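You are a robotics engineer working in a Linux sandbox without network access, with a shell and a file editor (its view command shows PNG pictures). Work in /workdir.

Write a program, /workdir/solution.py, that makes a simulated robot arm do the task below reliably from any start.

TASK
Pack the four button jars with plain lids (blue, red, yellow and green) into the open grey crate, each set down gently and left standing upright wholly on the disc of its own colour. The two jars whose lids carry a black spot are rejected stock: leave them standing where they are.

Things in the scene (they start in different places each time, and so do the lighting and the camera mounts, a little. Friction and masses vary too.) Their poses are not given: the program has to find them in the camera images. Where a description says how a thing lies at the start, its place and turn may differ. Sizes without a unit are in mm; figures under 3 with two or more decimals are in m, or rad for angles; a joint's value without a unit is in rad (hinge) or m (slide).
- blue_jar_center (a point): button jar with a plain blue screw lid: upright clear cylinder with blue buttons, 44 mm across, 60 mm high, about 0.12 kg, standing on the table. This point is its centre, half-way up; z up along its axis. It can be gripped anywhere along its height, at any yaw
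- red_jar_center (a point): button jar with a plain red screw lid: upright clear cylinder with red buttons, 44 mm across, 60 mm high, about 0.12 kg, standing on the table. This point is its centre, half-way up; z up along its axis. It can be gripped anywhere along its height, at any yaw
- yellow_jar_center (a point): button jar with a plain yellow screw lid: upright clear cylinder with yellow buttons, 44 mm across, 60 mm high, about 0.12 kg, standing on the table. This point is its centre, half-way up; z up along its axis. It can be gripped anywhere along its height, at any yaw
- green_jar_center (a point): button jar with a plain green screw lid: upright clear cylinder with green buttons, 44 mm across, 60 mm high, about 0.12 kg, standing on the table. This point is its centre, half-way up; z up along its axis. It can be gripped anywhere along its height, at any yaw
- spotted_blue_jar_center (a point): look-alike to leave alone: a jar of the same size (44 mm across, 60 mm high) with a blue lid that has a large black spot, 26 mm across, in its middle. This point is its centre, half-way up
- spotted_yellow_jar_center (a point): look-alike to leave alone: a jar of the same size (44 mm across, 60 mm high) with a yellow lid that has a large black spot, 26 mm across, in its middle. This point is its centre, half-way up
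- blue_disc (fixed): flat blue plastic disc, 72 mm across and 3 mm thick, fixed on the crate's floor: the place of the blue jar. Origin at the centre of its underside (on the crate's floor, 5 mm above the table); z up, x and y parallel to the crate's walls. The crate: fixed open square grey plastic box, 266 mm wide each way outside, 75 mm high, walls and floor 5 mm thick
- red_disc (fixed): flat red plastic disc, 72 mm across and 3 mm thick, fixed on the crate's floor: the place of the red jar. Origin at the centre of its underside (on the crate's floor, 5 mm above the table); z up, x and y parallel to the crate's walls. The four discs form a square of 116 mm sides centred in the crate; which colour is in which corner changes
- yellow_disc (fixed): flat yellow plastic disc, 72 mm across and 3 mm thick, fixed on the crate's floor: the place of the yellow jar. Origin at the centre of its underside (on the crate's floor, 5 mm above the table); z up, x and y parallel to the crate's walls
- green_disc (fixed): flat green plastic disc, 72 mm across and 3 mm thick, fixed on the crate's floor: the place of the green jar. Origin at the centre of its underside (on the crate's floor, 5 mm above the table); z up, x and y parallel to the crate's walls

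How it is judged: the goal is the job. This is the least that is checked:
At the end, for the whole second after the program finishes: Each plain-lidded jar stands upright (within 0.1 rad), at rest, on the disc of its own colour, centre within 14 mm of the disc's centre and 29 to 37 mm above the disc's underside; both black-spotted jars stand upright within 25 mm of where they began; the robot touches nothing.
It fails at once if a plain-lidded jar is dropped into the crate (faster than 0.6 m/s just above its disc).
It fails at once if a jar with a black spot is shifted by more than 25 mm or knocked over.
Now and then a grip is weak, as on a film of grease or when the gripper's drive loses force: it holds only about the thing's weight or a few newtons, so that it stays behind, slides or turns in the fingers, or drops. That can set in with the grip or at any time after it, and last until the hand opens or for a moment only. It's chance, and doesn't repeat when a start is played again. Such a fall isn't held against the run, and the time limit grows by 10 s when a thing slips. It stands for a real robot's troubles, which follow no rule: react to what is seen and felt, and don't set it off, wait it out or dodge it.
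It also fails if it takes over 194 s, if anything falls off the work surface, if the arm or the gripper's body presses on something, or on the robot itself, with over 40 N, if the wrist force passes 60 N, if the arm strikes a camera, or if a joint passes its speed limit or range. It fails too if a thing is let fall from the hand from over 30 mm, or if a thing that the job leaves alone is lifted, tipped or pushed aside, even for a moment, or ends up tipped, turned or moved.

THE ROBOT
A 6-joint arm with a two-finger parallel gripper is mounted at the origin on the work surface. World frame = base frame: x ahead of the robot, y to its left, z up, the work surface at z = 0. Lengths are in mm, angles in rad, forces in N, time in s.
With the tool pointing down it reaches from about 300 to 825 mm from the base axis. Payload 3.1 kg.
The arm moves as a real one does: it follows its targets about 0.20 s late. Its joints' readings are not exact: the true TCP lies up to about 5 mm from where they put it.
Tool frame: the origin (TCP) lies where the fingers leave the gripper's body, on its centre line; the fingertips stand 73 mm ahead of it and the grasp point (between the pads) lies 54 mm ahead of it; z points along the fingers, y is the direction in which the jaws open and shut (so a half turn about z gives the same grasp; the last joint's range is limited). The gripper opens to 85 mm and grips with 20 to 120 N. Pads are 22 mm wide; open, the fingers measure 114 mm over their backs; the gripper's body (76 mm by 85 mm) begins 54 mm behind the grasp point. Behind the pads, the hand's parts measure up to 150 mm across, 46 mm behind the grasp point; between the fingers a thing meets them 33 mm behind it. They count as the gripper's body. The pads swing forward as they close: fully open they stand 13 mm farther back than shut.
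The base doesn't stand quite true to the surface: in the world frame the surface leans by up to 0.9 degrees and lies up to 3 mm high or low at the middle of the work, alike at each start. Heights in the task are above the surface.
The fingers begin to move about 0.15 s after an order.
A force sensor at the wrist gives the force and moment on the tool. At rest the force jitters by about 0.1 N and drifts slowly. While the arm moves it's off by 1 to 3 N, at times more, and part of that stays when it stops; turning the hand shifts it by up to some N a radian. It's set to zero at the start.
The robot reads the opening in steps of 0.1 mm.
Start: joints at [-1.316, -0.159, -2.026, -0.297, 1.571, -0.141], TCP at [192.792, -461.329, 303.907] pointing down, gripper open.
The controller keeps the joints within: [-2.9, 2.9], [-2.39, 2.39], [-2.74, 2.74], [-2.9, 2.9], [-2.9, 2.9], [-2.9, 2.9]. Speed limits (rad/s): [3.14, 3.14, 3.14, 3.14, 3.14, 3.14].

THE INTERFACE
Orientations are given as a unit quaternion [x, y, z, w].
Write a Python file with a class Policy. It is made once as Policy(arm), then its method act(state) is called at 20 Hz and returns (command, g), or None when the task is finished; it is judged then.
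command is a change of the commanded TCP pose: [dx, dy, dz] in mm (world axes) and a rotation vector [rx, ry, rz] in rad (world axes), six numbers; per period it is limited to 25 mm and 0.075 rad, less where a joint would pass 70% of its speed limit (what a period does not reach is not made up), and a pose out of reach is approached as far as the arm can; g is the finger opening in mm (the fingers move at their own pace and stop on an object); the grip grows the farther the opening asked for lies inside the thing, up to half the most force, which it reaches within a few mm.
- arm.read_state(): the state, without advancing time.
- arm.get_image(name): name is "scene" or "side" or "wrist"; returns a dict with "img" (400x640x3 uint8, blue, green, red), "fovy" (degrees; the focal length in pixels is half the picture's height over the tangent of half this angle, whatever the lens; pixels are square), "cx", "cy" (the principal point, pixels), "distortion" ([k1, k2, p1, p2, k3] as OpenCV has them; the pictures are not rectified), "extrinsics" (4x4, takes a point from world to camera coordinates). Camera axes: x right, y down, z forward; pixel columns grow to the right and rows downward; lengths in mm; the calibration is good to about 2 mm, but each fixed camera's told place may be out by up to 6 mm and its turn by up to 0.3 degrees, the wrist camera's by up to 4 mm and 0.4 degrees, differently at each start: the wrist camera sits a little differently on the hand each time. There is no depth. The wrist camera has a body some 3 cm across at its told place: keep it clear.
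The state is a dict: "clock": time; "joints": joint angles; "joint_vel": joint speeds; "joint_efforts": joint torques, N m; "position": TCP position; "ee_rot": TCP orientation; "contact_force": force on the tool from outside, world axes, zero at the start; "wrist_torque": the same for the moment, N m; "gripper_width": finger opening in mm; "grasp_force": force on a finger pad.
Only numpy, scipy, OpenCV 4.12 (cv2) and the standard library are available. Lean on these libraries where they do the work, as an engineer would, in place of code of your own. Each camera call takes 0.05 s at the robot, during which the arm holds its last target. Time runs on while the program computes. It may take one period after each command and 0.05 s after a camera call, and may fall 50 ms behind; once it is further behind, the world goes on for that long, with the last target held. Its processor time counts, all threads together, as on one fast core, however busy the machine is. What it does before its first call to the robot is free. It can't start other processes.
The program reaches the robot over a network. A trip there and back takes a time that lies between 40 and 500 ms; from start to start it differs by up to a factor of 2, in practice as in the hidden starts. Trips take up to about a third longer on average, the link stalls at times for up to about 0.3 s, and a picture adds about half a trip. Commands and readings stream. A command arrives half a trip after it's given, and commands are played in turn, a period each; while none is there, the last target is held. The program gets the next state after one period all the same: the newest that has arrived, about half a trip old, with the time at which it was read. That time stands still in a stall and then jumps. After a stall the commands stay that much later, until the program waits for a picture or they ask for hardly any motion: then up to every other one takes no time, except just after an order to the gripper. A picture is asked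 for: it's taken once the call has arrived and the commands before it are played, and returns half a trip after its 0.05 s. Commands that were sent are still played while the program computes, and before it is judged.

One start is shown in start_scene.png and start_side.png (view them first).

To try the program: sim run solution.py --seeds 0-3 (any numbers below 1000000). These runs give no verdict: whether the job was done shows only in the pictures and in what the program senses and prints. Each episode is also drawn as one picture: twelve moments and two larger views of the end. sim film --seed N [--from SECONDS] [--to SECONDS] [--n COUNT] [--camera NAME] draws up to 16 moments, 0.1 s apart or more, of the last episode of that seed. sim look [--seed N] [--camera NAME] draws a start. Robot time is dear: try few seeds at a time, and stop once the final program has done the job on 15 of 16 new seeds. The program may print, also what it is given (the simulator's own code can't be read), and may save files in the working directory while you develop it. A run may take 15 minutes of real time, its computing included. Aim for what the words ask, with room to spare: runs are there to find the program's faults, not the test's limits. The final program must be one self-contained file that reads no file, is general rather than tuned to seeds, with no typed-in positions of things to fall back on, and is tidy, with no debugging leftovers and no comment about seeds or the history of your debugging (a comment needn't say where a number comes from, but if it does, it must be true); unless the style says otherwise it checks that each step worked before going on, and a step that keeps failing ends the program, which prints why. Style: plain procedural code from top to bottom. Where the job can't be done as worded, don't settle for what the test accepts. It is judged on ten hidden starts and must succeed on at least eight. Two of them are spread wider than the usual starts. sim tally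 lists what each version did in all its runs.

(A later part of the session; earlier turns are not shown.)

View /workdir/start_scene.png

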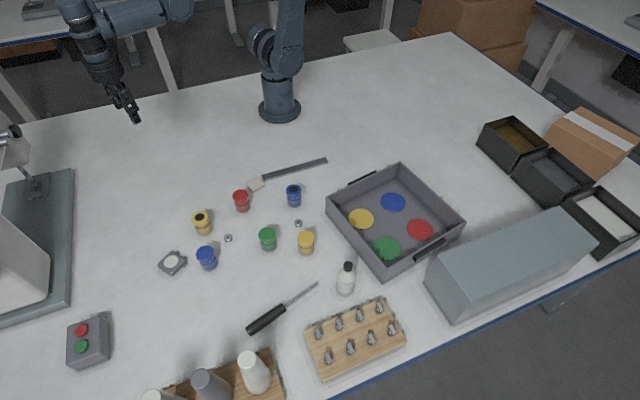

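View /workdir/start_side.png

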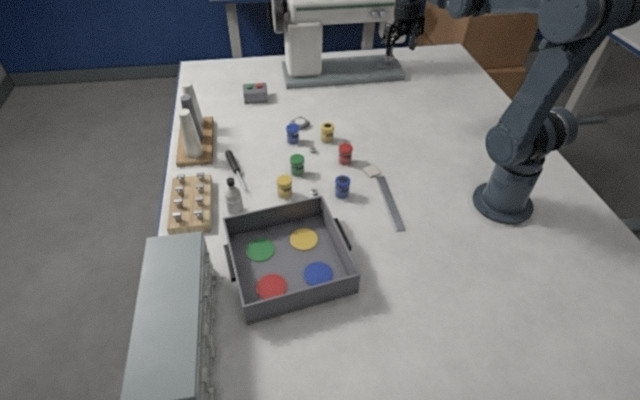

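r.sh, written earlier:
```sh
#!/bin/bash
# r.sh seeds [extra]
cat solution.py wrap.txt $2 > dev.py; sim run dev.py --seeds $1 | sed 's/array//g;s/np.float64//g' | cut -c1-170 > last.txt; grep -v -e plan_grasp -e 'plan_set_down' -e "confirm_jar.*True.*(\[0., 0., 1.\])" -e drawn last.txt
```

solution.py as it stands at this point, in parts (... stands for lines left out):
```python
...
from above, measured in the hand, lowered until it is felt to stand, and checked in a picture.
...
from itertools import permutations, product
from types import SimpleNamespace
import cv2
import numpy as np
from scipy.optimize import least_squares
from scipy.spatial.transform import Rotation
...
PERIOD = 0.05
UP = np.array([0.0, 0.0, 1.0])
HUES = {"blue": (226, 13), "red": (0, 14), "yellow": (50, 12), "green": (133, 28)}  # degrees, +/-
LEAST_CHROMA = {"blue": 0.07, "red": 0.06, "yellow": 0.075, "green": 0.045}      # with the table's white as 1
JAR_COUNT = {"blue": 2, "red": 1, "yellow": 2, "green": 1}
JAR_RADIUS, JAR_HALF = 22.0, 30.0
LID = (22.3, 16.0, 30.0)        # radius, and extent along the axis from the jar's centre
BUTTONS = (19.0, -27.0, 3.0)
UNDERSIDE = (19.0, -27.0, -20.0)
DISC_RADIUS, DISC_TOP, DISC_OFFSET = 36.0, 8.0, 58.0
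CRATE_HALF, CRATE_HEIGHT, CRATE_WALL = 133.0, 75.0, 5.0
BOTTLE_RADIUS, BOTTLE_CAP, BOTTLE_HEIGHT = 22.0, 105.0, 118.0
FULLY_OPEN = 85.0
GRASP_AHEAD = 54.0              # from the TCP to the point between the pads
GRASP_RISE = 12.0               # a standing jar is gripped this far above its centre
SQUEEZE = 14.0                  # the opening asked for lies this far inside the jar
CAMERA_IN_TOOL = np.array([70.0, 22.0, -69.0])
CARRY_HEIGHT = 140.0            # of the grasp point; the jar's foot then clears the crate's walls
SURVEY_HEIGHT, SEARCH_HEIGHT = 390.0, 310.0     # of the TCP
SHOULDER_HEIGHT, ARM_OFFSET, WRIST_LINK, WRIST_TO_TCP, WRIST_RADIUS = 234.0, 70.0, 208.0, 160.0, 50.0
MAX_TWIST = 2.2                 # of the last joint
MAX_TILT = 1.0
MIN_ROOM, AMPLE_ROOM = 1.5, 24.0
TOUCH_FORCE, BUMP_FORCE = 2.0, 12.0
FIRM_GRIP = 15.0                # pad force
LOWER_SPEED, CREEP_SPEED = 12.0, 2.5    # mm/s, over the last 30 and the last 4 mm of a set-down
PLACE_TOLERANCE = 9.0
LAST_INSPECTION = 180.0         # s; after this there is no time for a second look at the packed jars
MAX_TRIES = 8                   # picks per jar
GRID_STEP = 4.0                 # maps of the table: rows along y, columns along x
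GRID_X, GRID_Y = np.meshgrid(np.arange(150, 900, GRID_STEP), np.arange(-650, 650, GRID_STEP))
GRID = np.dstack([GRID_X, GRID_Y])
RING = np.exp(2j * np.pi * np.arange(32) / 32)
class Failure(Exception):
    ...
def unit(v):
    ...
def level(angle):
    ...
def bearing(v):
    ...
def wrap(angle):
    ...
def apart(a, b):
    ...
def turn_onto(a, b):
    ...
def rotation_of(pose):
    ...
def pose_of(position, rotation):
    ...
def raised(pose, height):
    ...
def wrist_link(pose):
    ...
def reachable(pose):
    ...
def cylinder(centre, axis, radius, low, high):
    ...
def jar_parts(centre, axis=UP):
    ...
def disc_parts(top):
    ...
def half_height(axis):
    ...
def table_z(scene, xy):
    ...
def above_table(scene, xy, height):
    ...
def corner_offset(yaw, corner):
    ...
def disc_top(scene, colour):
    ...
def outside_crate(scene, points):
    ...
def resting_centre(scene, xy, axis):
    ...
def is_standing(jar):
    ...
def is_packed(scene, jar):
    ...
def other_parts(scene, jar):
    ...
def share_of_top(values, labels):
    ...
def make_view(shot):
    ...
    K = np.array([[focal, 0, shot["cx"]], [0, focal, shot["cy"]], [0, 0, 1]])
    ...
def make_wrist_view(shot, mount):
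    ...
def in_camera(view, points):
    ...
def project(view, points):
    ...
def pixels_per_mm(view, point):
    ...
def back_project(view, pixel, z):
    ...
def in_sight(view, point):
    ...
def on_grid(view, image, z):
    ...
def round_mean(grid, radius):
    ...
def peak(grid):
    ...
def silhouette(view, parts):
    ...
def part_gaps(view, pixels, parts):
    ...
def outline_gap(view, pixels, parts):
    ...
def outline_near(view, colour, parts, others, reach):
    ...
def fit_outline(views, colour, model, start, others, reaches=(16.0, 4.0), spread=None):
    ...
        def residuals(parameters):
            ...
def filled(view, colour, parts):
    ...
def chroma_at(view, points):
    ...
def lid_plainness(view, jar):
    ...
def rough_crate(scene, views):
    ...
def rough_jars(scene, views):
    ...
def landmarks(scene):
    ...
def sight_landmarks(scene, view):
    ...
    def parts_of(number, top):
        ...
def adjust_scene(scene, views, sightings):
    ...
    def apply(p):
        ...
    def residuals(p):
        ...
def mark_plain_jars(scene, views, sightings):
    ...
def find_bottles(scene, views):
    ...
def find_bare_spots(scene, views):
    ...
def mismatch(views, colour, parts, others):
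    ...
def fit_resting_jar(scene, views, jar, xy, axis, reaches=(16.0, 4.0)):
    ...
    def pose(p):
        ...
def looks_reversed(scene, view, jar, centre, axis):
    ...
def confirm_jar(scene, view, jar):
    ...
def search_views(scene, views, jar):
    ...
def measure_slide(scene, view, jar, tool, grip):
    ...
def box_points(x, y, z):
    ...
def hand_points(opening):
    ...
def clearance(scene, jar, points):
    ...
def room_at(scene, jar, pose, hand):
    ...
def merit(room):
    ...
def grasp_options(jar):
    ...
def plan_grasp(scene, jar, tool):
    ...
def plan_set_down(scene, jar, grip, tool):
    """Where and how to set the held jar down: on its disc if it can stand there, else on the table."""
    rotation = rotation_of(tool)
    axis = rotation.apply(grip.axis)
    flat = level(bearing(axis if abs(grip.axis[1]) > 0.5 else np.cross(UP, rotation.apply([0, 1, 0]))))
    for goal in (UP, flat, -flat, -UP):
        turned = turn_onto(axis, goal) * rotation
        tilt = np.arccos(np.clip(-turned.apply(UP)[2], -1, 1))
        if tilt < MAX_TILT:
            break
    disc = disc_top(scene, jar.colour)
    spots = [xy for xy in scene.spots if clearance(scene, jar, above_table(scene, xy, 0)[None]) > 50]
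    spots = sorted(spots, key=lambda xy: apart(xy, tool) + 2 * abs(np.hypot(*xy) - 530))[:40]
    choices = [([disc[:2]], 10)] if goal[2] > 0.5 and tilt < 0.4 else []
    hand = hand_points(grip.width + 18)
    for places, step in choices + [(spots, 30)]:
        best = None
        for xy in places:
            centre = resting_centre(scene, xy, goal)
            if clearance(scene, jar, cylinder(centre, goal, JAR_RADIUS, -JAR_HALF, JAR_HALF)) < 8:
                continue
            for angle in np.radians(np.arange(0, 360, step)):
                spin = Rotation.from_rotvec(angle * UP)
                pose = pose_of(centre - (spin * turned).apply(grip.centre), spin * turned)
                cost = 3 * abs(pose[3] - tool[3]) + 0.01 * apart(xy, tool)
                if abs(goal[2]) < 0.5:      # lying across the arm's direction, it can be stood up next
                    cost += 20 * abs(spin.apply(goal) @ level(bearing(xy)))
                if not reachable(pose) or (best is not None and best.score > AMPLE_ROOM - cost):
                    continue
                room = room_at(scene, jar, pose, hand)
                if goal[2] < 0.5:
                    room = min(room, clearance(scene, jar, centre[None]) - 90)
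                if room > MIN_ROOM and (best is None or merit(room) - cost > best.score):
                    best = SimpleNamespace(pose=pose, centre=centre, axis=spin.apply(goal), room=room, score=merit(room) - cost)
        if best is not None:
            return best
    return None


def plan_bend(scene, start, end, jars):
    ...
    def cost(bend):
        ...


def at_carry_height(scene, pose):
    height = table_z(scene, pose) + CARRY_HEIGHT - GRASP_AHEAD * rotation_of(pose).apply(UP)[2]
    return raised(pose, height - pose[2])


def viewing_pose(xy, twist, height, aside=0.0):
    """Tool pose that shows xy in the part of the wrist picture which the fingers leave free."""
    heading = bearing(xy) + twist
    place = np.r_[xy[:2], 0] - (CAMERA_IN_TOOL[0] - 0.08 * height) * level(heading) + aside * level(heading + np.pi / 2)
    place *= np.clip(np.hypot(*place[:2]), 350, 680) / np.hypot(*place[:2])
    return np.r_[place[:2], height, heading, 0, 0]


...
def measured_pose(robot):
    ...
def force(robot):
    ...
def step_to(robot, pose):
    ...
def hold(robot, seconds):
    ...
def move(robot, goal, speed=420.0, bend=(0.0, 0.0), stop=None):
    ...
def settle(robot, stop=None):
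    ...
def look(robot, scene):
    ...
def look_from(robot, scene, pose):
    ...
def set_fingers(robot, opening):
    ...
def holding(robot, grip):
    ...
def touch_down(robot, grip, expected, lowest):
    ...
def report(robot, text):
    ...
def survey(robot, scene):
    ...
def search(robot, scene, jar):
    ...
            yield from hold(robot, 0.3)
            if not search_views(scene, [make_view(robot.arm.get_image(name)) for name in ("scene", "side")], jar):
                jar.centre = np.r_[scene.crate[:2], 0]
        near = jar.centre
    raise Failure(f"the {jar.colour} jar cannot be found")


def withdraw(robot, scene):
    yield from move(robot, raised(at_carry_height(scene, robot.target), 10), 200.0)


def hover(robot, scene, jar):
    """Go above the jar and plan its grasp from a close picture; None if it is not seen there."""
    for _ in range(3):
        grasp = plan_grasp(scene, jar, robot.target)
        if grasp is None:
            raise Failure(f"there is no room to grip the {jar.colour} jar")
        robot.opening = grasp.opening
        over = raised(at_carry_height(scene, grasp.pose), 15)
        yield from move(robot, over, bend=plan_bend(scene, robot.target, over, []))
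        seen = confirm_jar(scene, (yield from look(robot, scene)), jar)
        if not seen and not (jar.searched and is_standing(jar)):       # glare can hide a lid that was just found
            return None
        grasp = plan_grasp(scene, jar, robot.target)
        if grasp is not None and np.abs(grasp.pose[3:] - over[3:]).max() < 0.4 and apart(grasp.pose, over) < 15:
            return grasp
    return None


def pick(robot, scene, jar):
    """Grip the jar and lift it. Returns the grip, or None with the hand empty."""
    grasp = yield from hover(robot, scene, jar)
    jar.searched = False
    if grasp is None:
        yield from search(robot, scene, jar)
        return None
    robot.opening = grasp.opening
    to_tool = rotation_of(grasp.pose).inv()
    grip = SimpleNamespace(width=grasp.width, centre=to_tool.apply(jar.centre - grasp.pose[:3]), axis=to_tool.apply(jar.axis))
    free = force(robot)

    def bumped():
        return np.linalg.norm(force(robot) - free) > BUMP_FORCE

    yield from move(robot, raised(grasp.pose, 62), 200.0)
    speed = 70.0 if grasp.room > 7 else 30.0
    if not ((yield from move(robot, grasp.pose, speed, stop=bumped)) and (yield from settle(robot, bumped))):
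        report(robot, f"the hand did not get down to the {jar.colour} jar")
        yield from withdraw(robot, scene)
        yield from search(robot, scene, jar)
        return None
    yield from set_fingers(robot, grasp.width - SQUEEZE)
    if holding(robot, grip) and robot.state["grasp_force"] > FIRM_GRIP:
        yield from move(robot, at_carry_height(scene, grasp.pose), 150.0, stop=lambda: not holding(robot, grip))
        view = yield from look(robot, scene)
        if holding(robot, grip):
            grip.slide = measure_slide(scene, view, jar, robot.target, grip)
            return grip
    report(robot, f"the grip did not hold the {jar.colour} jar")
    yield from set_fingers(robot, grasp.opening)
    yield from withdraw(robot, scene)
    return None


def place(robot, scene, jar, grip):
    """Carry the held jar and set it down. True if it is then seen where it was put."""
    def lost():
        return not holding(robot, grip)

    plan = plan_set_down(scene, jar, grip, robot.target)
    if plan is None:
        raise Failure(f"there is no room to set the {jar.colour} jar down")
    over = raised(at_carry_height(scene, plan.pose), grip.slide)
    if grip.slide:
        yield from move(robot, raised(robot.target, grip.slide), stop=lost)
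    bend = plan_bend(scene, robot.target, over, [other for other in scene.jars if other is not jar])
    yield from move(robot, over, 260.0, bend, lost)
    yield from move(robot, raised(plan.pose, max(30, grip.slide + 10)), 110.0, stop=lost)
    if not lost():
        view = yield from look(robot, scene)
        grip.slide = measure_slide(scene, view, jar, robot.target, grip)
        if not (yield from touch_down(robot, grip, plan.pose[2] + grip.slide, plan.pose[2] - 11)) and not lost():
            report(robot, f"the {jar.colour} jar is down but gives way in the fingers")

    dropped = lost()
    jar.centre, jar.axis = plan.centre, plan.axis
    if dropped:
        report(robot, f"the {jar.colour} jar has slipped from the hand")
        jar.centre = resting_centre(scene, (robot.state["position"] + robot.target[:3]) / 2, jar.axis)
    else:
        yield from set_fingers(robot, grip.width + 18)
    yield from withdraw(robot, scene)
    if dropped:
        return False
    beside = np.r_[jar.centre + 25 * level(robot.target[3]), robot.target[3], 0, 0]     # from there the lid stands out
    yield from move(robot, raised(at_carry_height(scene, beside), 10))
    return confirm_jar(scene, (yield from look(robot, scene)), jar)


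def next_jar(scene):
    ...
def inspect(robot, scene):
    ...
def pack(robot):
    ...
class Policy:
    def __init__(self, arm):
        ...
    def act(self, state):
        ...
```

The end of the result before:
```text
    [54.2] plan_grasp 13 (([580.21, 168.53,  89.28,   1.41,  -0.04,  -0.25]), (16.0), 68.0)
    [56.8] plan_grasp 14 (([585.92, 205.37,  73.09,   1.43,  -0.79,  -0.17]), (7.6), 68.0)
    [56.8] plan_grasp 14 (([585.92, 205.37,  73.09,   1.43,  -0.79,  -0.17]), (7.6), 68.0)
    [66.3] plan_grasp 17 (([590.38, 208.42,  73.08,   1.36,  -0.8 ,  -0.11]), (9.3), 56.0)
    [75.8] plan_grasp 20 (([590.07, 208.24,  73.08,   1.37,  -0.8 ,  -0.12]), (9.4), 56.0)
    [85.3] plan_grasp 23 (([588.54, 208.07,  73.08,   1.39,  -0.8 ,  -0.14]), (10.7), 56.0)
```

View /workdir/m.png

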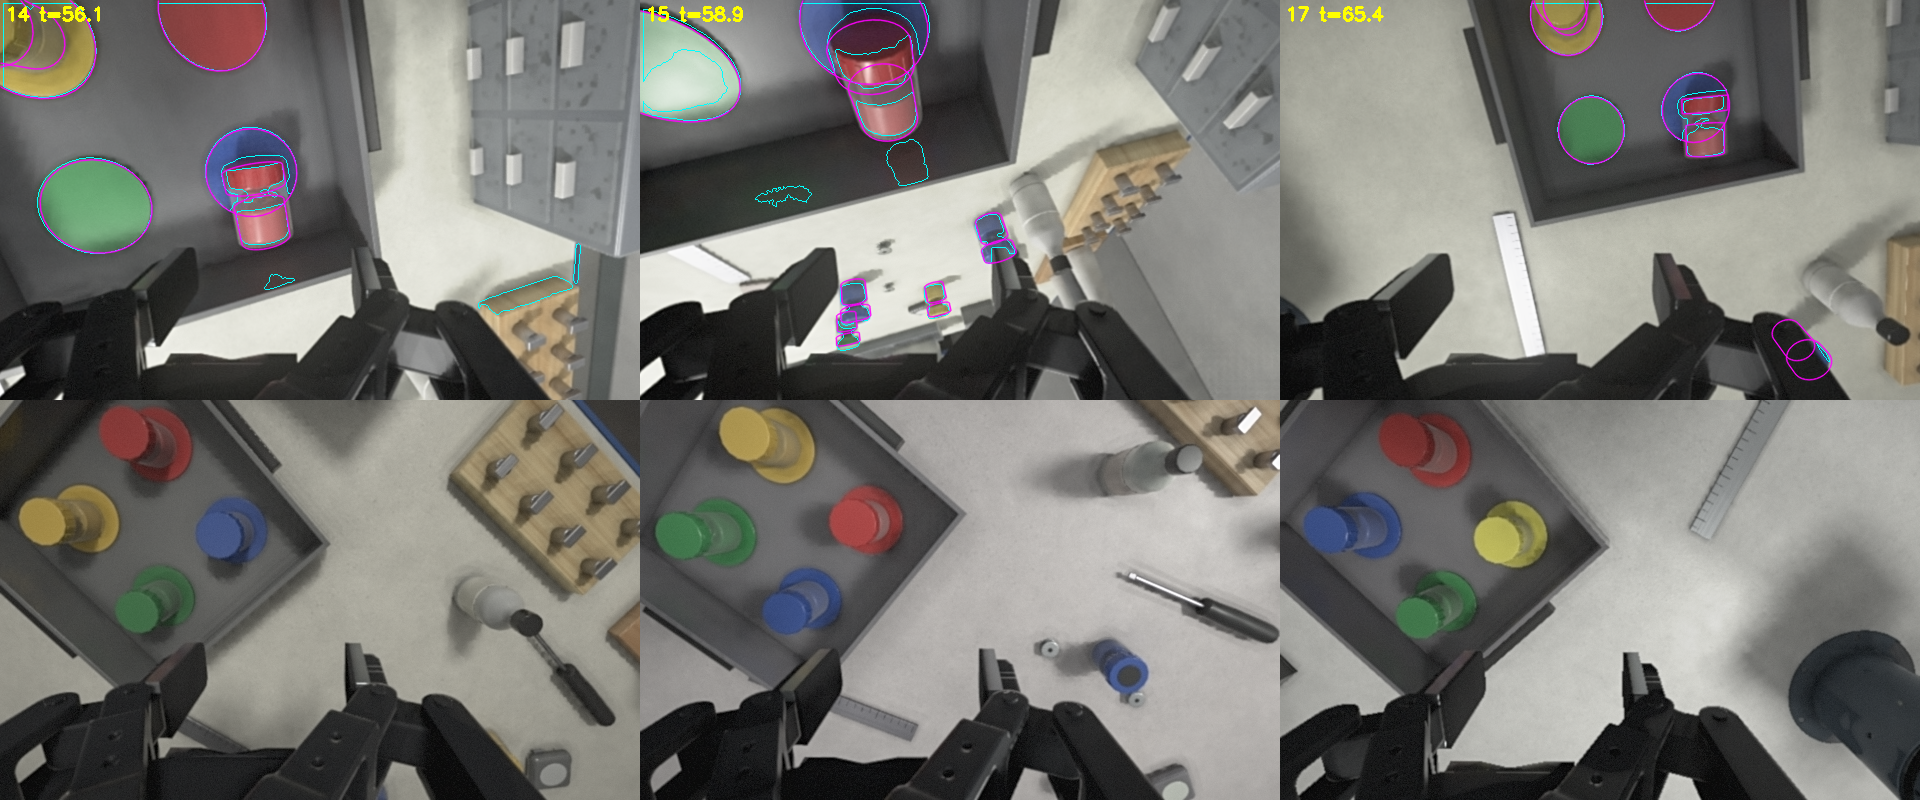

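```bash
cd /workdir; python3 - <<'E'
s=open('solution.py').read()
def cut(a,b,new):
    global s
    i=s.index(a); j=s.index(b,i); s=s[:i]+new+s[j:]
def rep(a,b):
    global s
    assert s.count(a)==1,(a,s.count(a)); s=s.replace(a,b)
cut("def withdraw","def pick(",'''def withdraw(robot, scene):
    yield from move(robot, hovering(scene, robot.target), 200.0)


def approach(robot, scene, jar):
    """Look at the jar from close above and poise the hand over it. Returns the grasp; None if it is not there."""
    grasp = plan_grasp(scene, jar, robot.target)
    if grasp is not None:
        robot.opening = grasp.opening
    over = hovering(scene, np.r_[jar.centre, bearing(jar.centre) if grasp is None else grasp.pose[3], 0, 0])
    yield from move(robot, over, bend=plan_bend(scene, robot.target, over, []))
    seen = confirm_jar(scene, (yield from look(robot, scene)), jar)
    if not seen and not jar.searched:       # glare or shadow can hide a jar that a search has just found
        return None
    grasp = plan_grasp(scene, jar, robot.target)
    if grasp is None:
        raise Failure(f"there is no room to grip the {jar.colour} jar")
    robot.opening = grasp.opening
    if np.abs(grasp.pose[3:] - over[3:]).max() > 0.2 or apart(grasp.pose, over) > 10:
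        yield from move(robot, hovering(scene, grasp.pose))
    return grasp


''')
rep("yield from hover(robot, scene, jar)","yield from approach(robot, scene, jar)")
rep("        return None\n    robot.opening = grasp.opening\n    to_tool","        return None\n    to_tool")
rep("raised(at_carry_height(scene, beside), 10)","hovering(scene, beside)")
rep("def viewing_pose",'''def hovering(scene, pose):
    """The pose at the height where the empty hand clears everything."""
    return raised(at_carry_height(scene, pose), 13)


def viewing_pose''')
open('solution.py','w').write(s)
E
mv d/run* d/old; ./r.sh 20,27,28 drop.txt; cat solution.py
```

```text
seed 20: ran (63.15 s, 0.65 s of it while the program computed)
  peaks (forces smoothed over 0.04 s; joint_speed as a share of its limit): {'wrist_N': 10.91, 'joint_speed': 0.45}
  printed:
    [14.2] adjust_scene 5 (([-0.32, -0.45,  0.37]), ([-1.28, -0.29, -0.08]), ([537.47, 237.87,   0.01]), [4, 4, 4, 4])
    [14.2] find_bottles 5 [([734.79, -56.11])]
    [22.8] measure_slide 7 (0, 42.8, 61.1)
    [28.6] measure_slide 8 (0, 42.8, 61.0)
    [34.1] touch True -2.0 [-3.82 -7.77  1.03]
    [46.6] measure_slide 11 (0, 42.8, 60.9)
    [46.6] DROP AT -35
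    48 s: the red jar has slipped from the hand
    49 s: looking for the red jar
    [53.8] search_views 13 ('red', True, ([533.86, 305.2 ,  28.37]), ([ 0.19, -0.98,  0.  ]))
    [58.7] search_views 15 ('red', True, ([533.82, 305.11,  28.37]), ([ 0.18, -0.98,  0.  ]))
    [61.3] confirm_jar 16 ('red', True, ([534.12, 305.52,  28.37]), ([ 0.18, -0.98,  0.  ]), (61.6))
    61 s: stopped: there is no room to grip the red jar
    d/run_23847769.pkl
seed 27: ran (130.63 s, 0.57 s of it while the program computed)
  peaks (forces smoothed over 0.04 s; joint_speed as a share of its limit): {'wrist_N': 11.89, 'joint_speed': 0.45}
  printed:
    [14.1] adjust_scene 5 (([ 2.7 , -1.91,  0.65]), ([-3.41, -0.35, -0.12]), ([517.58, 252.76,   1.5 ]), [5, 4, 4, 6])
    [14.1] find_bottles 5 [([690.33, -76.  ])]
    [23.0] measure_slide 7 (0, 42.9, 61.0)
    [27.5] measure_slide 8 (0, 42.9, 61.0)
    [32.6] touch True -1.0 [-3.51  3.62  2.11]
    [45.7] measure_slide 11 (0, 42.9, 61.1)
    [45.7] DROP AT 60
    48 s: the yellow jar has slipped from the hand
    48 s: looking for the yellow jar
    [53.8] search_views 13 ('yellow', True, ([514.  ,  57.11,  26.47]), ([0., 0., 1.]))
    [62.5] measure_slide 15 (0, 42.9, 61.0)
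    [66.3] measure_slide 16 (0, 42.9, 60.9)
    [71.8] touch True -2.0 [-3.44  4.05  1.37]
    [85.1] measure_slide 19 (0, 42.9, 61.2)
    [90.9] measure_slide 20 (0, 42.9, 61.0)
    [96.5] touch True -1.7 [-4.33  3.85  3.69]
    [109.2] measure_slide 23 (0, 42.9, 61.2)
    [114.0] measure_slide 24 (0, 42.9, 61.1)
    [119.8] touch True -2.7 [-3.34  4.19  1.62]
    [126.2] confirm_jar 26 ('red', False, ([465.08, 316.28,  34.32]), ([0., 0., 1.]), (1.8))
    129 s: packed; mm off centre: blue 0.4, red 1.7, yellow 1.9, green 1.2
    d/run_23895597.pkl
seed 28: ran (170.75 s, 0.96 s of it while the program computed)
  peaks (forces smoothed over 0.04 s; joint_speed as a share of its limit): {'wrist_N': 14.67, 'joint_speed': 0.45}
  printed:
    [12.6] adjust_scene 5 (([-0.64, -3.98,  0.3 ]), ([-2.61, -0.23, -0.48]), ([567.38, 221.49,  -0.  ]), [5, 4, 4, 5])
    [12.6] find_bottles 5 [([733.22, -98.68]), ([797.19, 450.41])]
    [20.4] measure_slide 7 (0, 42.9, 61.2)
    [27.4] measure_slide 8 (0, 42.9, 61.0)
    [33.2] touch True -3.4 [-1.28  1.18  1.8 ]
    [44.7] measure_slide 11 (0, 42.9, 61.1)
    [44.7] DROP AT -15
    47 s: the blue jar has slipped from the hand
    47 s: looking for the blue jar
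    [52.0] search_views 13 ('blue', True, ([572.49, -16.91,  19.31]), ([-0.31, -0.95,  0.  ]))
    [56.8] search_views 15 ('blue', True, ([573.86, -15.25,  19.3 ]), ([-0.32, -0.95,  0.  ]))
    [59.2] confirm_jar 16 ('blue', False, ([573.86, -15.25,  19.3 ]), ([-0.32, -0.95,  0.  ]), (301.8))
    [65.7] measure_slide 17 (0, 42.1, 62.4)
    [71.4] measure_slide 18 (0, 42.1, 62.3)
    [74.2] touch True 4.5 [-0.07  3.13  2.28]
    [77.7] confirm_jar 19 ('blue', True, ([ 338.76, -396.  ,   21.65]), ([-0.76, -0.65,  0.  ]), (696.8))
    [79.2] confirm_jar 20 ('blue', True, ([ 339.11, -396.17,   21.65]), ([-0.75, -0.66,  0.  ]), (696.9))
    [86.4] measure_slide 21 (0, 42.6, 63.1)
    [91.4] measure_slide 22 (0, 42.6, 63.3)
    [94.0] touch True 7.7 [-0.45  5.06  6.91]
    [104.9] measure_slide 25 (0, 42.9, 61.0)
    [111.2] measure_slide 26 (0, 42.9, 61.1)
    [117.2] touch True -3.3 [-1.75  1.22  1.91]
    [129.3] measure_slide 29 (0, 42.9, 61.2)
    [134.2] measure_slide 30 (0, 42.9, 61.1)
    [139.5] touch True -1.9 [-1.94  1.31  1.92]
    [151.0] measure_slide 33 (0, 42.9, 61.0)
    [155.9] measure_slide 34 (0, 42.9, 60.9)
    [161.2] touch True -1.9 [-1.73  1.42  2.38]
    [166.7] confirm_jar 36 ('blue', False, ([511.24, 281.66,  34.02]), ([0., 0., 1.]), (2.7))
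    169 s: packed; mm off centre: blue 3.9, red 1.4, yellow 0.4, green 1.8
    d/run_23923566.pkl
3 run
"""Pack the four plain-lidded button jars onto the discs of their colours in the crate.

The fixed cameras give a rough layout, which the wrist camera refines. Each jar is then picked
from above, measured in the hand, lowered until it is felt to stand, and checked in a picture.
A jar that slips is looked for, stood up again if it has fallen over, and packed anew.

Lengths are in mm, angles in rad. A tool pose is [x, y, z, heading, tilt_x, tilt_y].
Whatever takes robot time is a generator that yields one command per period.
"""
from itertools import permutations, product
from types import SimpleNamespace

import cv2
import numpy as np
from scipy.optimize import least_squares
from scipy.spatial.transform import Rotation

cv2.setNumThreads(1)

PERIOD = 0.05
UP = np.array([0.0, 0.0, 1.0])

HUES = {"blue": (226, 13), "red": (0, 14), "yellow": (50, 12), "green": (133, 28)}  # degrees, +/-
LEAST_CHROMA = {"blue": 0.07, "red": 0.06, "yellow": 0.075, "green": 0.045}      # with the table's white as 1
JAR_COUNT = {"blue": 2, "red": 1, "yellow": 2, "green": 1}
JAR_RADIUS, JAR_HALF = 22.0, 30.0
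LID = (22.3, 16.0, 30.0)        # radius, and extent along the axis from the jar's centre
BUTTONS = (19.0, -27.0, 3.0)
UNDERSIDE = (19.0, -27.0, -20.0)
DISC_RADIUS, DISC_TOP, DISC_OFFSET = 36.0, 8.0, 58.0
CRATE_HALF, CRATE_HEIGHT, CRATE_WALL = 133.0, 75.0, 5.0
BOTTLE_RADIUS, BOTTLE_CAP, BOTTLE_HEIGHT = 22.0, 105.0, 118.0

FULLY_OPEN = 85.0
GRASP_AHEAD = 54.0              # from the TCP to the point between the pads
GRASP_RISE = 12.0               # a standing jar is gripped this far above its centre
SQUEEZE = 14.0                  # the opening asked for lies this far inside the jar
CAMERA_IN_TOOL = np.array([70.0, 22.0, -69.0])
CARRY_HEIGHT = 140.0            # of the grasp point; the jar's foot then clears the crate's walls
SURVEY_HEIGHT, SEARCH_HEIGHT = 390.0, 310.0     # of the TCP
SHOULDER_HEIGHT, ARM_OFFSET, WRIST_LINK, WRIST_TO_TCP, WRIST_RADIUS = 234.0, 70.0, 208.0, 160.0, 50.0
MAX_TWIST = 2.2                 # of the last joint
MAX_TILT = 1.0
MIN_ROOM, AMPLE_ROOM = 1.5, 24.0
TOUCH_FORCE, BUMP_FORCE = 2.0, 12.0
FIRM_GRIP = 15.0                # pad force
LOWER_SPEED, CREEP_SPEED = 12.0, 2.5    # mm/s, over the last 30 and the last 4 mm of a set-down
PLACE_TOLERANCE = 9.0
LAST_INSPECTION = 180.0         # s; after this there is no time for a second look at the packed jars
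MAX_TRIES = 8                   # picks per jar

GRID_STEP = 4.0                 # maps of the table: rows along y, columns along x
GRID_X, GRID_Y = np.meshgrid(np.arange(150, 900, GRID_STEP), np.arange(-650, 650, GRID_STEP))
GRID = np.dstack([GRID_X, GRID_Y])
RING = np.exp(2j * np.pi * np.arange(32) / 32)


class Failure(Exception):
    """A step keeps failing; the program ends."""


# ---------------------------------------------------------------- geometry

def unit(v):
    return v / np.linalg.norm(v)


def level(angle):
    return np.array([np.cos(angle), np.sin(angle), 0.0])


def bearing(v):
    return np.arctan2(v[1], v[0])


def wrap(angle):
    return (angle + np.pi) % (2 * np.pi) - np.pi


def apart(a, b):
    """Horizontal distance."""
    return np.hypot(a[0] - b[0], a[1] - b[1])


def turn_onto(a, b):
    """The shortest rotation that takes direction a to direction b."""
    return Rotation.align_vectors([b], [a])[0]


def rotation_of(pose):
    return Rotation.from_rotvec([pose[4], pose[5], 0]) * Rotation.from_euler("xz", [np.pi, pose[3]])


def pose_of(position, rotation):
    tilt = turn_onto(-UP, rotation.apply(UP))
    heading = bearing((tilt.inv() * rotation).apply([1, 0, 0]))
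    heading = bearing(position) + wrap(heading - bearing(position))
    return np.r_[position, heading, tilt.as_rotvec()[:2]]


def raised(pose, height):
    return pose + np.array([0, 0, height, 0, 0, 0])


def wrist_link(pose):
    """Both ends of the link that carries the hand, and the direction of the arm's plane."""
    fingers = rotation_of(pose).apply(UP)
    outer = pose[:3] - WRIST_TO_TCP * fingers
    azimuth = bearing(outer) - np.arcsin(min(ARM_OFFSET / np.hypot(*outer[:2]), 1))
    return outer - WRIST_LINK * unit(np.cross(fingers, level(azimuth + np.pi / 2))), outer, azimuth


def reachable(pose):
    """Whether elbow and last joint stay in range, and the wrist link above the crate."""
    inner, outer, azimuth = wrist_link(pose)
    radial = inner @ level(azimuth)
    twist = np.arccos(np.clip(unit(outer - inner) @ rotation_of(pose).apply([1, 0, 0]), -1, 1))
    return (radial > 100 and 150 < np.hypot(radial, inner[2] - SHOULDER_HEIGHT) < 660 and inner[2] > 145
            and twist < MAX_TWIST and abs(pose[3] - azimuth) < MAX_TWIST)


def cylinder(centre, axis, radius, low, high):
    """Points on the two end circles."""
    x, y, z = axis
    u = unit(np.array([z, 0, -x]) if abs(y) < 0.9 else np.array([0, -z, y]))
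    v = np.array([y * u[2] - z * u[1], z * u[0] - x * u[2], x * u[1] - y * u[0]])
    ring = centre + radius * (np.outer(RING.real, u) + np.outer(RING.imag, v))
    return np.vstack([ring + low * axis, ring + high * axis])


def jar_parts(centre, axis=UP):
    """The coloured parts of a jar, beginning with the one that shows its colour best."""
    parts = [cylinder(centre, axis, *LID), cylinder(centre, axis, *BUTTONS)]
    return parts if axis[2] > -0.5 else [cylinder(centre, axis, *UNDERSIDE)] + parts


def disc_parts(top):
    return [cylinder(top, UP, DISC_RADIUS, -3.0, 0.0)]


def half_height(axis):
    """How far a jar with this axis reaches below its centre."""
    return JAR_HALF * abs(axis[2]) + JAR_RADIUS * np.hypot(axis[0], axis[1])


# ---------------------------------------------------------------- what is known of the scene

def table_z(scene, xy):
    return scene.plane[0] + scene.plane[1] * (xy[0] - 500) + scene.plane[2] * xy[1]


def above_table(scene, xy, height):
    return np.array([xy[0], xy[1], table_z(scene, xy) + height])


def corner_offset(yaw, corner):
    return DISC_OFFSET * np.sqrt(2) * level(yaw + np.pi / 4 + corner * np.pi / 2)[:2]


def disc_top(scene, colour):
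    return above_table(scene, scene.crate[:2] + corner_offset(scene.crate[2], scene.corners[colour]), DISC_TOP)


def outside_crate(scene, points):
    """Horizontal distance from the crate's outer face; negative inside."""
    local = (points[..., :2] - scene.crate[:2]) @ np.c_[level(scene.crate[2]), level(scene.crate[2] + np.pi / 2)][:2]
    excess = np.abs(local) - CRATE_HALF
    return np.linalg.norm(np.maximum(excess, 0), axis=-1) + np.minimum(excess.max(axis=-1), 0)


def resting_centre(scene, xy, axis):
    """Centre of a jar that rests at xy, on the table or in the crate."""
    ground = DISC_TOP if outside_crate(scene, np.asarray(xy)) < 0 else 0.0
    return above_table(scene, xy, ground + half_height(axis))


def is_standing(jar):
    """On its foot or on its lid."""
    return abs(jar.axis[2]) > 0.5


def is_packed(scene, jar):
    return jar.axis[2] > 0.5 and apart(jar.centre, disc_top(scene, jar.colour)) < PLACE_TOLERANCE


def other_parts(scene, jar):
    """Everything else that has this jar's colour."""
    parts = disc_parts(disc_top(scene, jar.colour))
    for other in scene.jars:
        if other is not jar and other.colour == jar.colour:
            parts += jar_parts(other.centre, other.axis)
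    return parts


# ---------------------------------------------------------------- pictures

def share_of_top(values, labels):
    """Each value as a share of the largest one with its label, or of most of the largest of all."""
    top = np.full(labels.max(initial=0) + 1, 0.7 * values.max(initial=0), values.dtype)
    np.maximum.at(top, labels, values)
    return values / top[labels]


def make_view(shot):
    """Rectify a picture and split it into colour masks."""
    height, width = shot["img"].shape[:2]
    focal = height / 2 / np.tan(np.radians(shot["fovy"]) / 2)
    K = np.array([[focal, 0, shot["cx"]], [0, focal, shot["cy"]], [0, 0, 1]])
    maps = cv2.initUndistortRectifyMap(K, np.asarray(shot["distortion"], float), None, K, (width, height), cv2.CV_32FC1)
    image = cv2.remap(shot["img"], *maps, cv2.INTER_LINEAR, borderMode=cv2.BORDER_REPLICATE)
    image = cv2.GaussianBlur(image.astype(np.float32), (0, 0), 0.8)

    sample = image[::8, ::8].reshape(-1, 3)
    sample = sample[np.ptp(sample, axis=1) < 0.2 * sample.max(axis=1)]
    white = np.median(sample[sample.sum(axis=1) >= np.median(sample.sum(axis=1))], axis=0)
    hue, saturation, value = cv2.split(cv2.cvtColor(image / white, cv2.COLOR_BGR2HSV))
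    chroma = saturation * value
    coloured = (saturation > 0.08) & (chroma > 0.5 * cv2.dilate(chroma, np.ones((5, 5))))
    masks = {}
    for colour, (middle, spread) in HUES.items():
        offset = np.abs(hue - middle)
        mask = (coloured & (chroma > LEAST_CHROMA[colour]) & (np.minimum(offset, 360 - offset) < spread)).astype(np.uint8)
        inside = mask > 0       # light spilled on nearby surfaces is far paler than the thing it comes from
        labels = cv2.connectedComponents(mask)[1][inside]
        mask[inside] = (share_of_top(chroma[inside], labels) > 0.28) | (share_of_top(saturation[inside], labels) > 0.38)
        blobs = cv2.findContours(mask, cv2.RETR_EXTERNAL, cv2.CHAIN_APPROX_NONE)[0]
        masks[colour] = cv2.drawContours(np.zeros_like(mask), [b for b in blobs if len(b) > 25], -1, 1, cv2.FILLED)
    told = np.asarray(shot["extrinsics"], float)
    return SimpleNamespace(K=K, told=told, extrinsics=told, masks=masks, chroma=chroma, value=value,
                           dark=((value < 0.33) & (chroma < 0.075)).astype(np.uint8), clear=np.ones((height, width), np.uint8))


def make_wrist_view(shot, mount):
    """A view whose extrinsics are corrected by the mount error, with the hand masked out."""
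    view = make_view(shot)
    view.extrinsics = mount @ view.told
    hand = view.dark.copy()
    hand[:int(0.6 * len(hand))] = 0
    labels = cv2.connectedComponents(cv2.dilate(hand, np.ones((9, 9))))[1]
    view.clear[np.isin(labels, labels[-1][labels[-1] > 0])] = 0
    view.clear[:3] = view.clear[-3:] = view.clear[:, :3] = view.clear[:, -3:] = 0
    return view


def in_camera(view, points):
    return points @ view.extrinsics[:3, :3].T + view.extrinsics[:3, 3]


def project(view, points):
    rays = in_camera(view, points) @ view.K.T
    return rays[..., :2] / np.maximum(rays[..., 2:], 1.0)


def pixels_per_mm(view, point):
    return view.K[0, 0] / max(in_camera(view, point)[2], 1.0)


def back_project(view, pixel, z):
    camera = np.linalg.inv(view.extrinsics)
    ray = camera[:3, :3] @ np.linalg.solve(view.K, [pixel[0], pixel[1], 1.0])
< truncated lines 339-797 >
        path = start[:2] + along * (end[:2] - start[:2]) + 4 * along * (1 - along) * bend
        radii = np.hypot(*path.T)
        total = np.linalg.norm(np.diff(path, axis=0), axis=1).sum()
        total += 50 * (max(0, radii.max() - max(radii[0], radii[-1], 620)) + max(0, min(radii[0], radii[-1], 400) - radii.min()))
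        return total + sum(weight * max(0, radius - apart(path.T, xy).min()) for xy, radius, weight in keep_off)

    sideways = level(bearing(end - start) + np.pi / 2)[:2]
    return min((size * sideways for size in np.arange(-120, 121, 15)), key=cost)


def at_carry_height(scene, pose):
    height = table_z(scene, pose) + CARRY_HEIGHT - GRASP_AHEAD * rotation_of(pose).apply(UP)[2]
    return raised(pose, height - pose[2])


def hovering(scene, pose):
    """The pose at the height where the empty hand clears everything."""
    return raised(at_carry_height(scene, pose), 13)


def viewing_pose(xy, twist, height, aside=0.0):
    """Tool pose that shows xy in the part of the wrist picture which the fingers leave free."""
    heading = bearing(xy) + twist
    place = np.r_[xy[:2], 0] - (CAMERA_IN_TOOL[0] - 0.08 * height) * level(heading) + aside * level(heading + np.pi / 2)
    place *= np.clip(np.hypot(*place[:2]), 350, 680) / np.hypot(*place[:2])
    return np.r_[place[:2], height, heading, 0, 0]


# ---------------------------------------------------------------- moving

def measured_pose(robot):
    return pose_of(np.asarray(robot.state["position"], float), Rotation.from_quat(robot.state["ee_rot"]))


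def force(robot):
    return np.array(robot.state["contact_force"], float)


def step_to(robot, pose):
    turn = (rotation_of(pose) * rotation_of(robot.target).inv()).as_rotvec()
    command = np.r_[pose[:3] - robot.target[:3], turn]
    robot.target = pose.copy()
    yield command, robot.opening


def hold(robot, seconds):
    for _ in range(round(seconds / PERIOD)):
        yield np.zeros(6), robot.opening


def move(robot, goal, speed=420.0, bend=(0.0, 0.0), stop=None):
    """Move smoothly with the given top speed; False if stop() cut the move short."""
    start = robot.target
    distance = np.linalg.norm(goal[:3] - start[:3]) + np.linalg.norm(bend)
    angle = abs(goal[3] - start[3]) + 1.5 * np.linalg.norm(goal[4:] - start[4:])
    seconds = max(1.57 * distance / speed, 1.57 * angle / 1.35, np.sqrt(distance / 200), np.sqrt(angle), 0.2)
    for phase in np.linspace(0, np.pi, int(seconds / PERIOD) + 2)[1:]:
        if stop is not None and stop():
            return False
        share = (1 - np.cos(phase)) / 2
        pose = start + share * (goal - start)
        pose[:2] += 4 * share * (1 - share) * np.asarray(bend)
        yield from step_to(robot, pose)
    return True


def settle(robot, stop=None):
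    """Wait until the readings show the arm at its target; False if they never do."""
    for _ in range(round(2.5 / PERIOD)):
        if stop is not None and stop():
            return False
        if (np.linalg.norm(robot.state["position"] - robot.target[:3]) < 3.0
                and np.abs(robot.state["joint_vel"]).max() < 0.03):
            return True
        yield np.zeros(6), robot.opening
    return False


def look(robot, scene):
    """A wrist picture with the arm at rest. It also brings the target in line with the readings."""
    yield from hold(robot, 0.55)
    view = make_wrist_view(robot.arm.get_image("wrist"), scene.mount)
    yield from hold(robot, PERIOD)
    if np.abs(robot.state["joint_vel"]).max() < 0.01 and np.linalg.norm(robot.state["position"] - robot.target[:3]) > 1.5:
        robot.target = measured_pose(robot)
    return view


def look_from(robot, scene, pose):
    if robot.target[2] < 240 and apart(robot.target, pose) > 100:
        yield from move(robot, np.r_[robot.target[:2], 240, robot.target[3:]])
    yield from move(robot, pose)
    return (yield from look(robot, scene))


def set_fingers(robot, opening):
    """Order an opening and wait until the fingers have reached it or stopped on something."""
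    robot.opening = opening
    before = robot.state["gripper_width"]
    last_width, since = before, robot.state["clock"]
    for _ in range(round(3.0 / PERIOD)):
        yield np.zeros(6), opening
        width = robot.state["gripper_width"]
        if abs(width - last_width) > 0.3:
            last_width, since = width, robot.state["clock"]
        if abs(width - opening) < 1.5 or (abs(width - before) > 2 and robot.state["clock"] - since > 0.2):
            return


def holding(robot, grip):
    return abs(robot.state["gripper_width"] - grip.width) < 5


def touch_down(robot, grip, expected, lowest):
    """Lower the jar until it is felt to stand, creeping from just above the expected TCP height."""
    free = force(robot)[2]
    waited = 0.0
    while holding(robot, grip) and waited < 1.0:
        early = robot.state["position"][2] > expected + 5       # up there, sensor noise must not pass for a touch
        if force(robot)[2] - free > (3 * TOUCH_FORCE if early else TOUCH_FORCE):
            yield from step_to(robot, np.r_[robot.target[:2], robot.state["position"][2] + 0.2, robot.target[3:]])
            return True
        speed = LOWER_SPEED if robot.target[2] > expected + 4 else CREEP_SPEED
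        if robot.target[2] < lowest:
            speed, waited = 0.0, waited + PERIOD
        yield from step_to(robot, raised(robot.target, -speed * PERIOD))
    return False


# ---------------------------------------------------------------- the job

def report(robot, text):
    print(f"{robot.state['clock']:.0f} s: {text}")


def survey(robot, scene):
    """Find the crate, the jars and the room around them."""
    for _ in range(3):
        fixed = [make_view(robot.arm.get_image(name)) for name in ("scene", "side")]
        if rough_crate(scene, fixed) and rough_jars(scene, fixed):
            break
    else:
        raise Failure("the fixed cameras do not show the crate and six jars")

    places = np.array([jar.centre for jar in scene.jars])
    middle = (places.min(axis=0) + places.max(axis=0)) / 2
    views, sightings = [], []
    for xy, twist, aside in ((middle, -0.9, -40), (scene.crate, -0.9, 40), (scene.crate, 0.9, 40), (middle, 0.9, -40)):
        views.append((yield from look_from(robot, scene, viewing_pose(xy, twist, SURVEY_HEIGHT, aside))))
        sightings.append(sight_landmarks(scene, views[-1]))
    for number, top in enumerate(landmarks(scene)):
        for twist in (0.6, -0.6):
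            if not any(number in seen for seen in sightings):
                views.append((yield from look_from(robot, scene, viewing_pose(top, twist, SEARCH_HEIGHT, 80 * twist))))
                sightings.append(sight_landmarks(scene, views[-1]))
        if not any(number in seen for seen in sightings):
            raise Failure(f"the wrist camera does not confirm the disc or jar at {top.round()}")
    adjust_scene(scene, views, sightings)
    mark_plain_jars(scene, views, sightings)
    scene.bottles = find_bottles(scene, fixed + views)
    scene.spots = find_bare_spots(scene, views) + [jar.centre[:2] for jar in scene.jars if jar.plain]


def search(robot, scene, jar):
    """Look for a jar that is not where it should be: near its last place first, then everywhere."""
    report(robot, f"looking for the {jar.colour} jar")
    robot.opening = FULLY_OPEN
    near = jar.centre
    for _ in range(3):
        twist = np.clip(robot.target[3] - bearing(near), -0.8, 0.8)
        views = []
        for aside in (-125, 125):
            pose = viewing_pose(near, twist + aside / 400, SEARCH_HEIGHT, aside)
            views.append((yield from look_from(robot, scene, pose)))
        if search_views(scene, views, jar):
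            if apart(jar.centre, near) < 90:
                jar.searched = True
                return
        else:
            yield from move(robot, viewing_pose(robot.home, 0.0, SURVEY_HEIGHT))
            yield from hold(robot, 0.3)
            if not search_views(scene, [make_view(robot.arm.get_image(name)) for name in ("scene", "side")], jar):
                jar.centre = np.r_[scene.crate[:2], 0]
        near = jar.centre
    raise Failure(f"the {jar.colour} jar cannot be found")


def withdraw(robot, scene):
    yield from move(robot, hovering(scene, robot.target), 200.0)


def approach(robot, scene, jar):
    """Look at the jar from close above and poise the hand over it. Returns the grasp; None if it is not there."""
    grasp = plan_grasp(scene, jar, robot.target)
    if grasp is not None:
        robot.opening = grasp.opening
    over = hovering(scene, np.r_[jar.centre, bearing(jar.centre) if grasp is None else grasp.pose[3], 0, 0])
    yield from move(robot, over, bend=plan_bend(scene, robot.target, over, []))
    seen = confirm_jar(scene, (yield from look(robot, scene)), jar)
    if not seen and not jar.searched:       # glare or shadow can hide a jar that a search has just found
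        return None
    grasp = plan_grasp(scene, jar, robot.target)
    if grasp is None:
        raise Failure(f"there is no room to grip the {jar.colour} jar")
    robot.opening = grasp.opening
    if np.abs(grasp.pose[3:] - over[3:]).max() > 0.2 or apart(grasp.pose, over) > 10:
        yield from move(robot, hovering(scene, grasp.pose))
    return grasp


def pick(robot, scene, jar):
    """Grip the jar and lift it. Returns the grip, or None with the hand empty."""
    grasp = yield from approach(robot, scene, jar)
    jar.searched = False
    if grasp is None:
        yield from search(robot, scene, jar)
        return None
    to_tool = rotation_of(grasp.pose).inv()
    grip = SimpleNamespace(width=grasp.width, centre=to_tool.apply(jar.centre - grasp.pose[:3]), axis=to_tool.apply(jar.axis))
    free = force(robot)

    def bumped():
        return np.linalg.norm(force(robot) - free) > BUMP_FORCE

    yield from move(robot, raised(grasp.pose, 62), 200.0)
    speed = 70.0 if grasp.room > 7 else 30.0
    if not ((yield from move(robot, grasp.pose, speed, stop=bumped)) and (yield from settle(robot, bumped))):
        report(robot, f"the hand did not get down to the {jar.colour} jar")
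        yield from withdraw(robot, scene)
        yield from search(robot, scene, jar)
        return None
    yield from set_fingers(robot, grasp.width - SQUEEZE)
    if holding(robot, grip) and robot.state["grasp_force"] > FIRM_GRIP:
        yield from move(robot, at_carry_height(scene, grasp.pose), 150.0, stop=lambda: not holding(robot, grip))
        view = yield from look(robot, scene)
        if holding(robot, grip):
            grip.slide = measure_slide(scene, view, jar, robot.target, grip)
            return grip
    report(robot, f"the grip did not hold the {jar.colour} jar")
    yield from set_fingers(robot, grasp.opening)
    yield from withdraw(robot, scene)
    return None


def place(robot, scene, jar, grip):
    """Carry the held jar and set it down. True if it is then seen where it was put."""
    def lost():
        return not holding(robot, grip)

    plan = plan_set_down(scene, jar, grip, robot.target)
    if plan is None:
        raise Failure(f"there is no room to set the {jar.colour} jar down")
    over = raised(at_carry_height(scene, plan.pose), grip.slide)
    if grip.slide:
        yield from move(robot, raised(robot.target, grip.slide), stop=lost)
    bend = plan_bend(scene, robot.target, over, [other for other in scene.jars if other is not jar])
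    yield from move(robot, over, 260.0, bend, lost)
    yield from move(robot, raised(plan.pose, max(30, grip.slide + 10)), 110.0, stop=lost)
    if not lost():
        view = yield from look(robot, scene)
        grip.slide = measure_slide(scene, view, jar, robot.target, grip)
        if not (yield from touch_down(robot, grip, plan.pose[2] + grip.slide, plan.pose[2] - 11)) and not lost():
            report(robot, f"the {jar.colour} jar is down but gives way in the fingers")

    dropped = lost()
    jar.centre, jar.axis = plan.centre, plan.axis
    if dropped:
        report(robot, f"the {jar.colour} jar has slipped from the hand")
        jar.centre = resting_centre(scene, (robot.state["position"] + robot.target[:3]) / 2, jar.axis)
    else:
        yield from set_fingers(robot, grip.width + 18)
    yield from withdraw(robot, scene)
    if dropped:
        return False
    beside = np.r_[jar.centre + 25 * level(robot.target[3]), robot.target[3], 0, 0]     # from there the lid stands out
    yield from move(robot, hovering(scene, beside))
    return confirm_jar(scene, (yield from look(robot, scene)), jar)


def next_jar(scene):
    """A jar astray in the crate comes first; then the one whose disc is farthest from the jars."""
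    waiting = [jar for jar in scene.jars if jar.plain and not is_packed(scene, jar)]
    if not waiting:
        return None
    middle = np.mean([jar.centre for jar in waiting], axis=0)
    return max(waiting, key=lambda jar: (outside_crate(scene, jar.centre) < 0, jar.tries > 0,
                                         apart(disc_top(scene, jar.colour), middle)))


def inspect(robot, scene):
    """Look at all four packed jars once more, and update any that has moved."""
    for jar in scene.jars:
        jar.seen = not jar.plain
    for aside in (160, -160):
        if not all(jar.seen for jar in scene.jars):
            twist = np.clip(robot.target[3] - bearing(scene.crate), -1.2, 1.2)
            view = yield from look_from(robot, scene, viewing_pose(scene.crate, twist, SEARCH_HEIGHT, aside))
            for jar in scene.jars:
                jar.seen = jar.seen or confirm_jar(scene, view, jar)
    for jar in scene.jars:
        if not jar.seen:
            yield from search(robot, scene, jar)


def pack(robot):
    robot.target = robot.home = measured_pose(robot)
    scene = SimpleNamespace(plane=np.zeros(3), mount=np.eye(4))
    try:
        yield from survey(robot, scene)
        while (jar := next_jar(scene)) is not None:
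            if jar.tries == MAX_TRIES:
                raise Failure(f"the {jar.colour} jar is not on its disc after {MAX_TRIES} tries")
            jar.tries += 1
            grip = yield from pick(robot, scene, jar)
            if grip is not None and not (yield from place(robot, scene, jar, grip)):
                yield from search(robot, scene, jar)
            if next_jar(scene) is None and robot.state["clock"] < LAST_INSPECTION:
                yield from inspect(robot, scene)
        offsets = {jar.colour: apart(jar.centre, disc_top(scene, jar.colour)) for jar in scene.jars if jar.plain}
        report(robot, "packed; mm off centre: " + ", ".join(f"{colour} {offset:.1f}" for colour, offset in offsets.items()))
    except Failure as failure:
        report(robot, f"stopped: {failure}")


class Policy:
    def __init__(self, arm):
        self.robot = SimpleNamespace(arm=arm, state=None, opening=FULLY_OPEN)
        self.steps = pack(self.robot)

    def act(self, state):
        self.robot.state = state
        return next(self.steps, None)
```

```bash
cd /workdir; python3 - <<'E'
import pickle,numpy as np,cv2
from solution import *
L=pickle.load(open('d/old/run_21765847.pkl','rb')); sc=L['ev'][0][3]
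P=pickle.load(open('d/probe.pkl','rb'))[0]
vs=[make_view(P[0][1]),make_view(P[1][1]),make_wrist_view(P[4][1],sc.mount),make_wrist_view(P[5][1],sc.mount),make_wrist_view(P[3][1],sc.mount)]
def tri(obs):
    r=least_squares(lambda p:np.concatenate([project(vs[i],p)-np.array(u) for i,u in obs]),[600,-300,10]); return r.x.round(1),(r.x[2]-table_z(sc,r.x)).round(1),np.abs(r.fun).max().round(1)
print('tape',tri([(0,(160+25/3.5,120+603/3.5)),(1,(160+428/3.5,90+123/3.5)),(2,(599,198))]))
print('bobbin',tri([(2,(333,160)),(3,(333,177.5)),(4,(304,141))]))
E
python3 -m pyflakes solution.py 2>&1 | head; awk 'length>130' solution.py | wc -l; wc -l solution.py; sim run solution.py --seeds 1000-1007 | grep -v 'printed'
```

```text
tape (array([ 588.4, -501.6,   17. ]), np.float64(14.6), np.float64(3.2))
bobbin (array([ 498.6, -175.2,   13.1]), np.float64(12.9), np.float64(1.1))
1
1051 solution.py
seed 1000: ran (125.41 s, 0.19 s of it while the program computed)
  peaks (forces smoothed over 0.04 s; joint_speed as a share of its limit): {'wrist_N': 10.24, 'joint_speed': 0.45}
    43 s: the grip did not hold the red jar
    71 s: the grip did not hold the green jar
    98 s: the grip did not hold the blue jar
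    124 s: packed; mm off centre: blue 1.1, red 0.3, yellow 2.5, green 1.4
seed 1001: ran (116.65 s, 0.23 s of it while the program computed)
  peaks (forces smoothed over 0.04 s; joint_speed as a share of its limit): {'wrist_N': 9.06, 'joint_speed': 0.44}
    68 s: the grip did not hold the yellow jar
    115 s: packed; mm off centre: blue 2.3, red 3.5, yellow 2.7, green 3.0
seed 1002: ran (110.63 s, 0.23 s of it while the program computed)
  peaks (forces smoothed over 0.04 s; joint_speed as a share of its limit): {'wrist_N': 9.26, 'joint_speed': 0.45}
    109 s: packed; mm off centre: blue 0.5, red 1.5, yellow 2.5, green 0.3
seed 1003: ran (117.57 s, 0.22 s of it while the program computed)
  peaks (forces smoothed over 0.04 s; joint_speed as a share of its limit): {'wrist_N': 9.52, 'joint_speed': 0.45}
    85 s: the grip did not hold the blue jar
    91 s: the grip did not hold the blue jar
    116 s: packed; mm off centre: blue 0.7, red 1.7, yellow 2.3, green 0.7
seed 1004: ran (102.82 s, 0.21 s of it while the program computed)
  peaks (forces smoothed over 0.04 s; joint_speed as a share of its limit): {'wrist_N': 9.81, 'joint_speed': 0.45}
    101 s: packed; mm off centre: blue 2.9, red 2.5, yellow 1.6, green 1.0
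seed 1005: ran (112.23 s, 0.24 s of it while the program computed)
  peaks (forces smoothed over 0.04 s; joint_speed as a share of its limit): {'wrist_N': 8.77, 'joint_speed': 0.51}
    65 s: the grip did not hold the red jar
    111 s: packed; mm off centre: blue 2.0, red 2.3, yellow 2.1, green 1.8
seed 1006: ran (110.0 s, 0.23 s of it while the program computed)
  peaks (forces smoothed over 0.04 s; joint_speed as a share of its limit): {'wrist_N': 11.42, 'joint_speed': 0.52}
    108 s: packed; mm off centre: blue 1.6, red 4.2, yellow 2.9, green 2.0
seed 1007: ran (102.27 s, 0.2 s of it while the program computed)
  peaks (forces smoothed over 0.04 s; joint_speed as a share of its limit): {'wrist_N': 8.52, 'joint_speed': 0.44}
    101 s: packed; mm off centre: blue 1.1, red 2.3, yellow 2.9, green 3.3
seed 1000 drawn, picture: /workdir/pics/film_80_1000.png
seed 1001 drawn, picture: /workdir/pics/film_80_1001.png
seed 1002 drawn, picture: /workdir/pics/film_80_1002.png
seed 1003 drawn, picture: /workdir/pics/film_80_1003.png
seed 1004 drawn, picture: /workdir/pics/film_80_1004.png
seed 1005 drawn, picture: /workdir/pics/film_80_1005.png
seed 1006 drawn, picture: /workdir/pics/film_80_1006.png
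seed 1007 drawn, picture: /workdir/pics/film_80_1007.png
8 run
```

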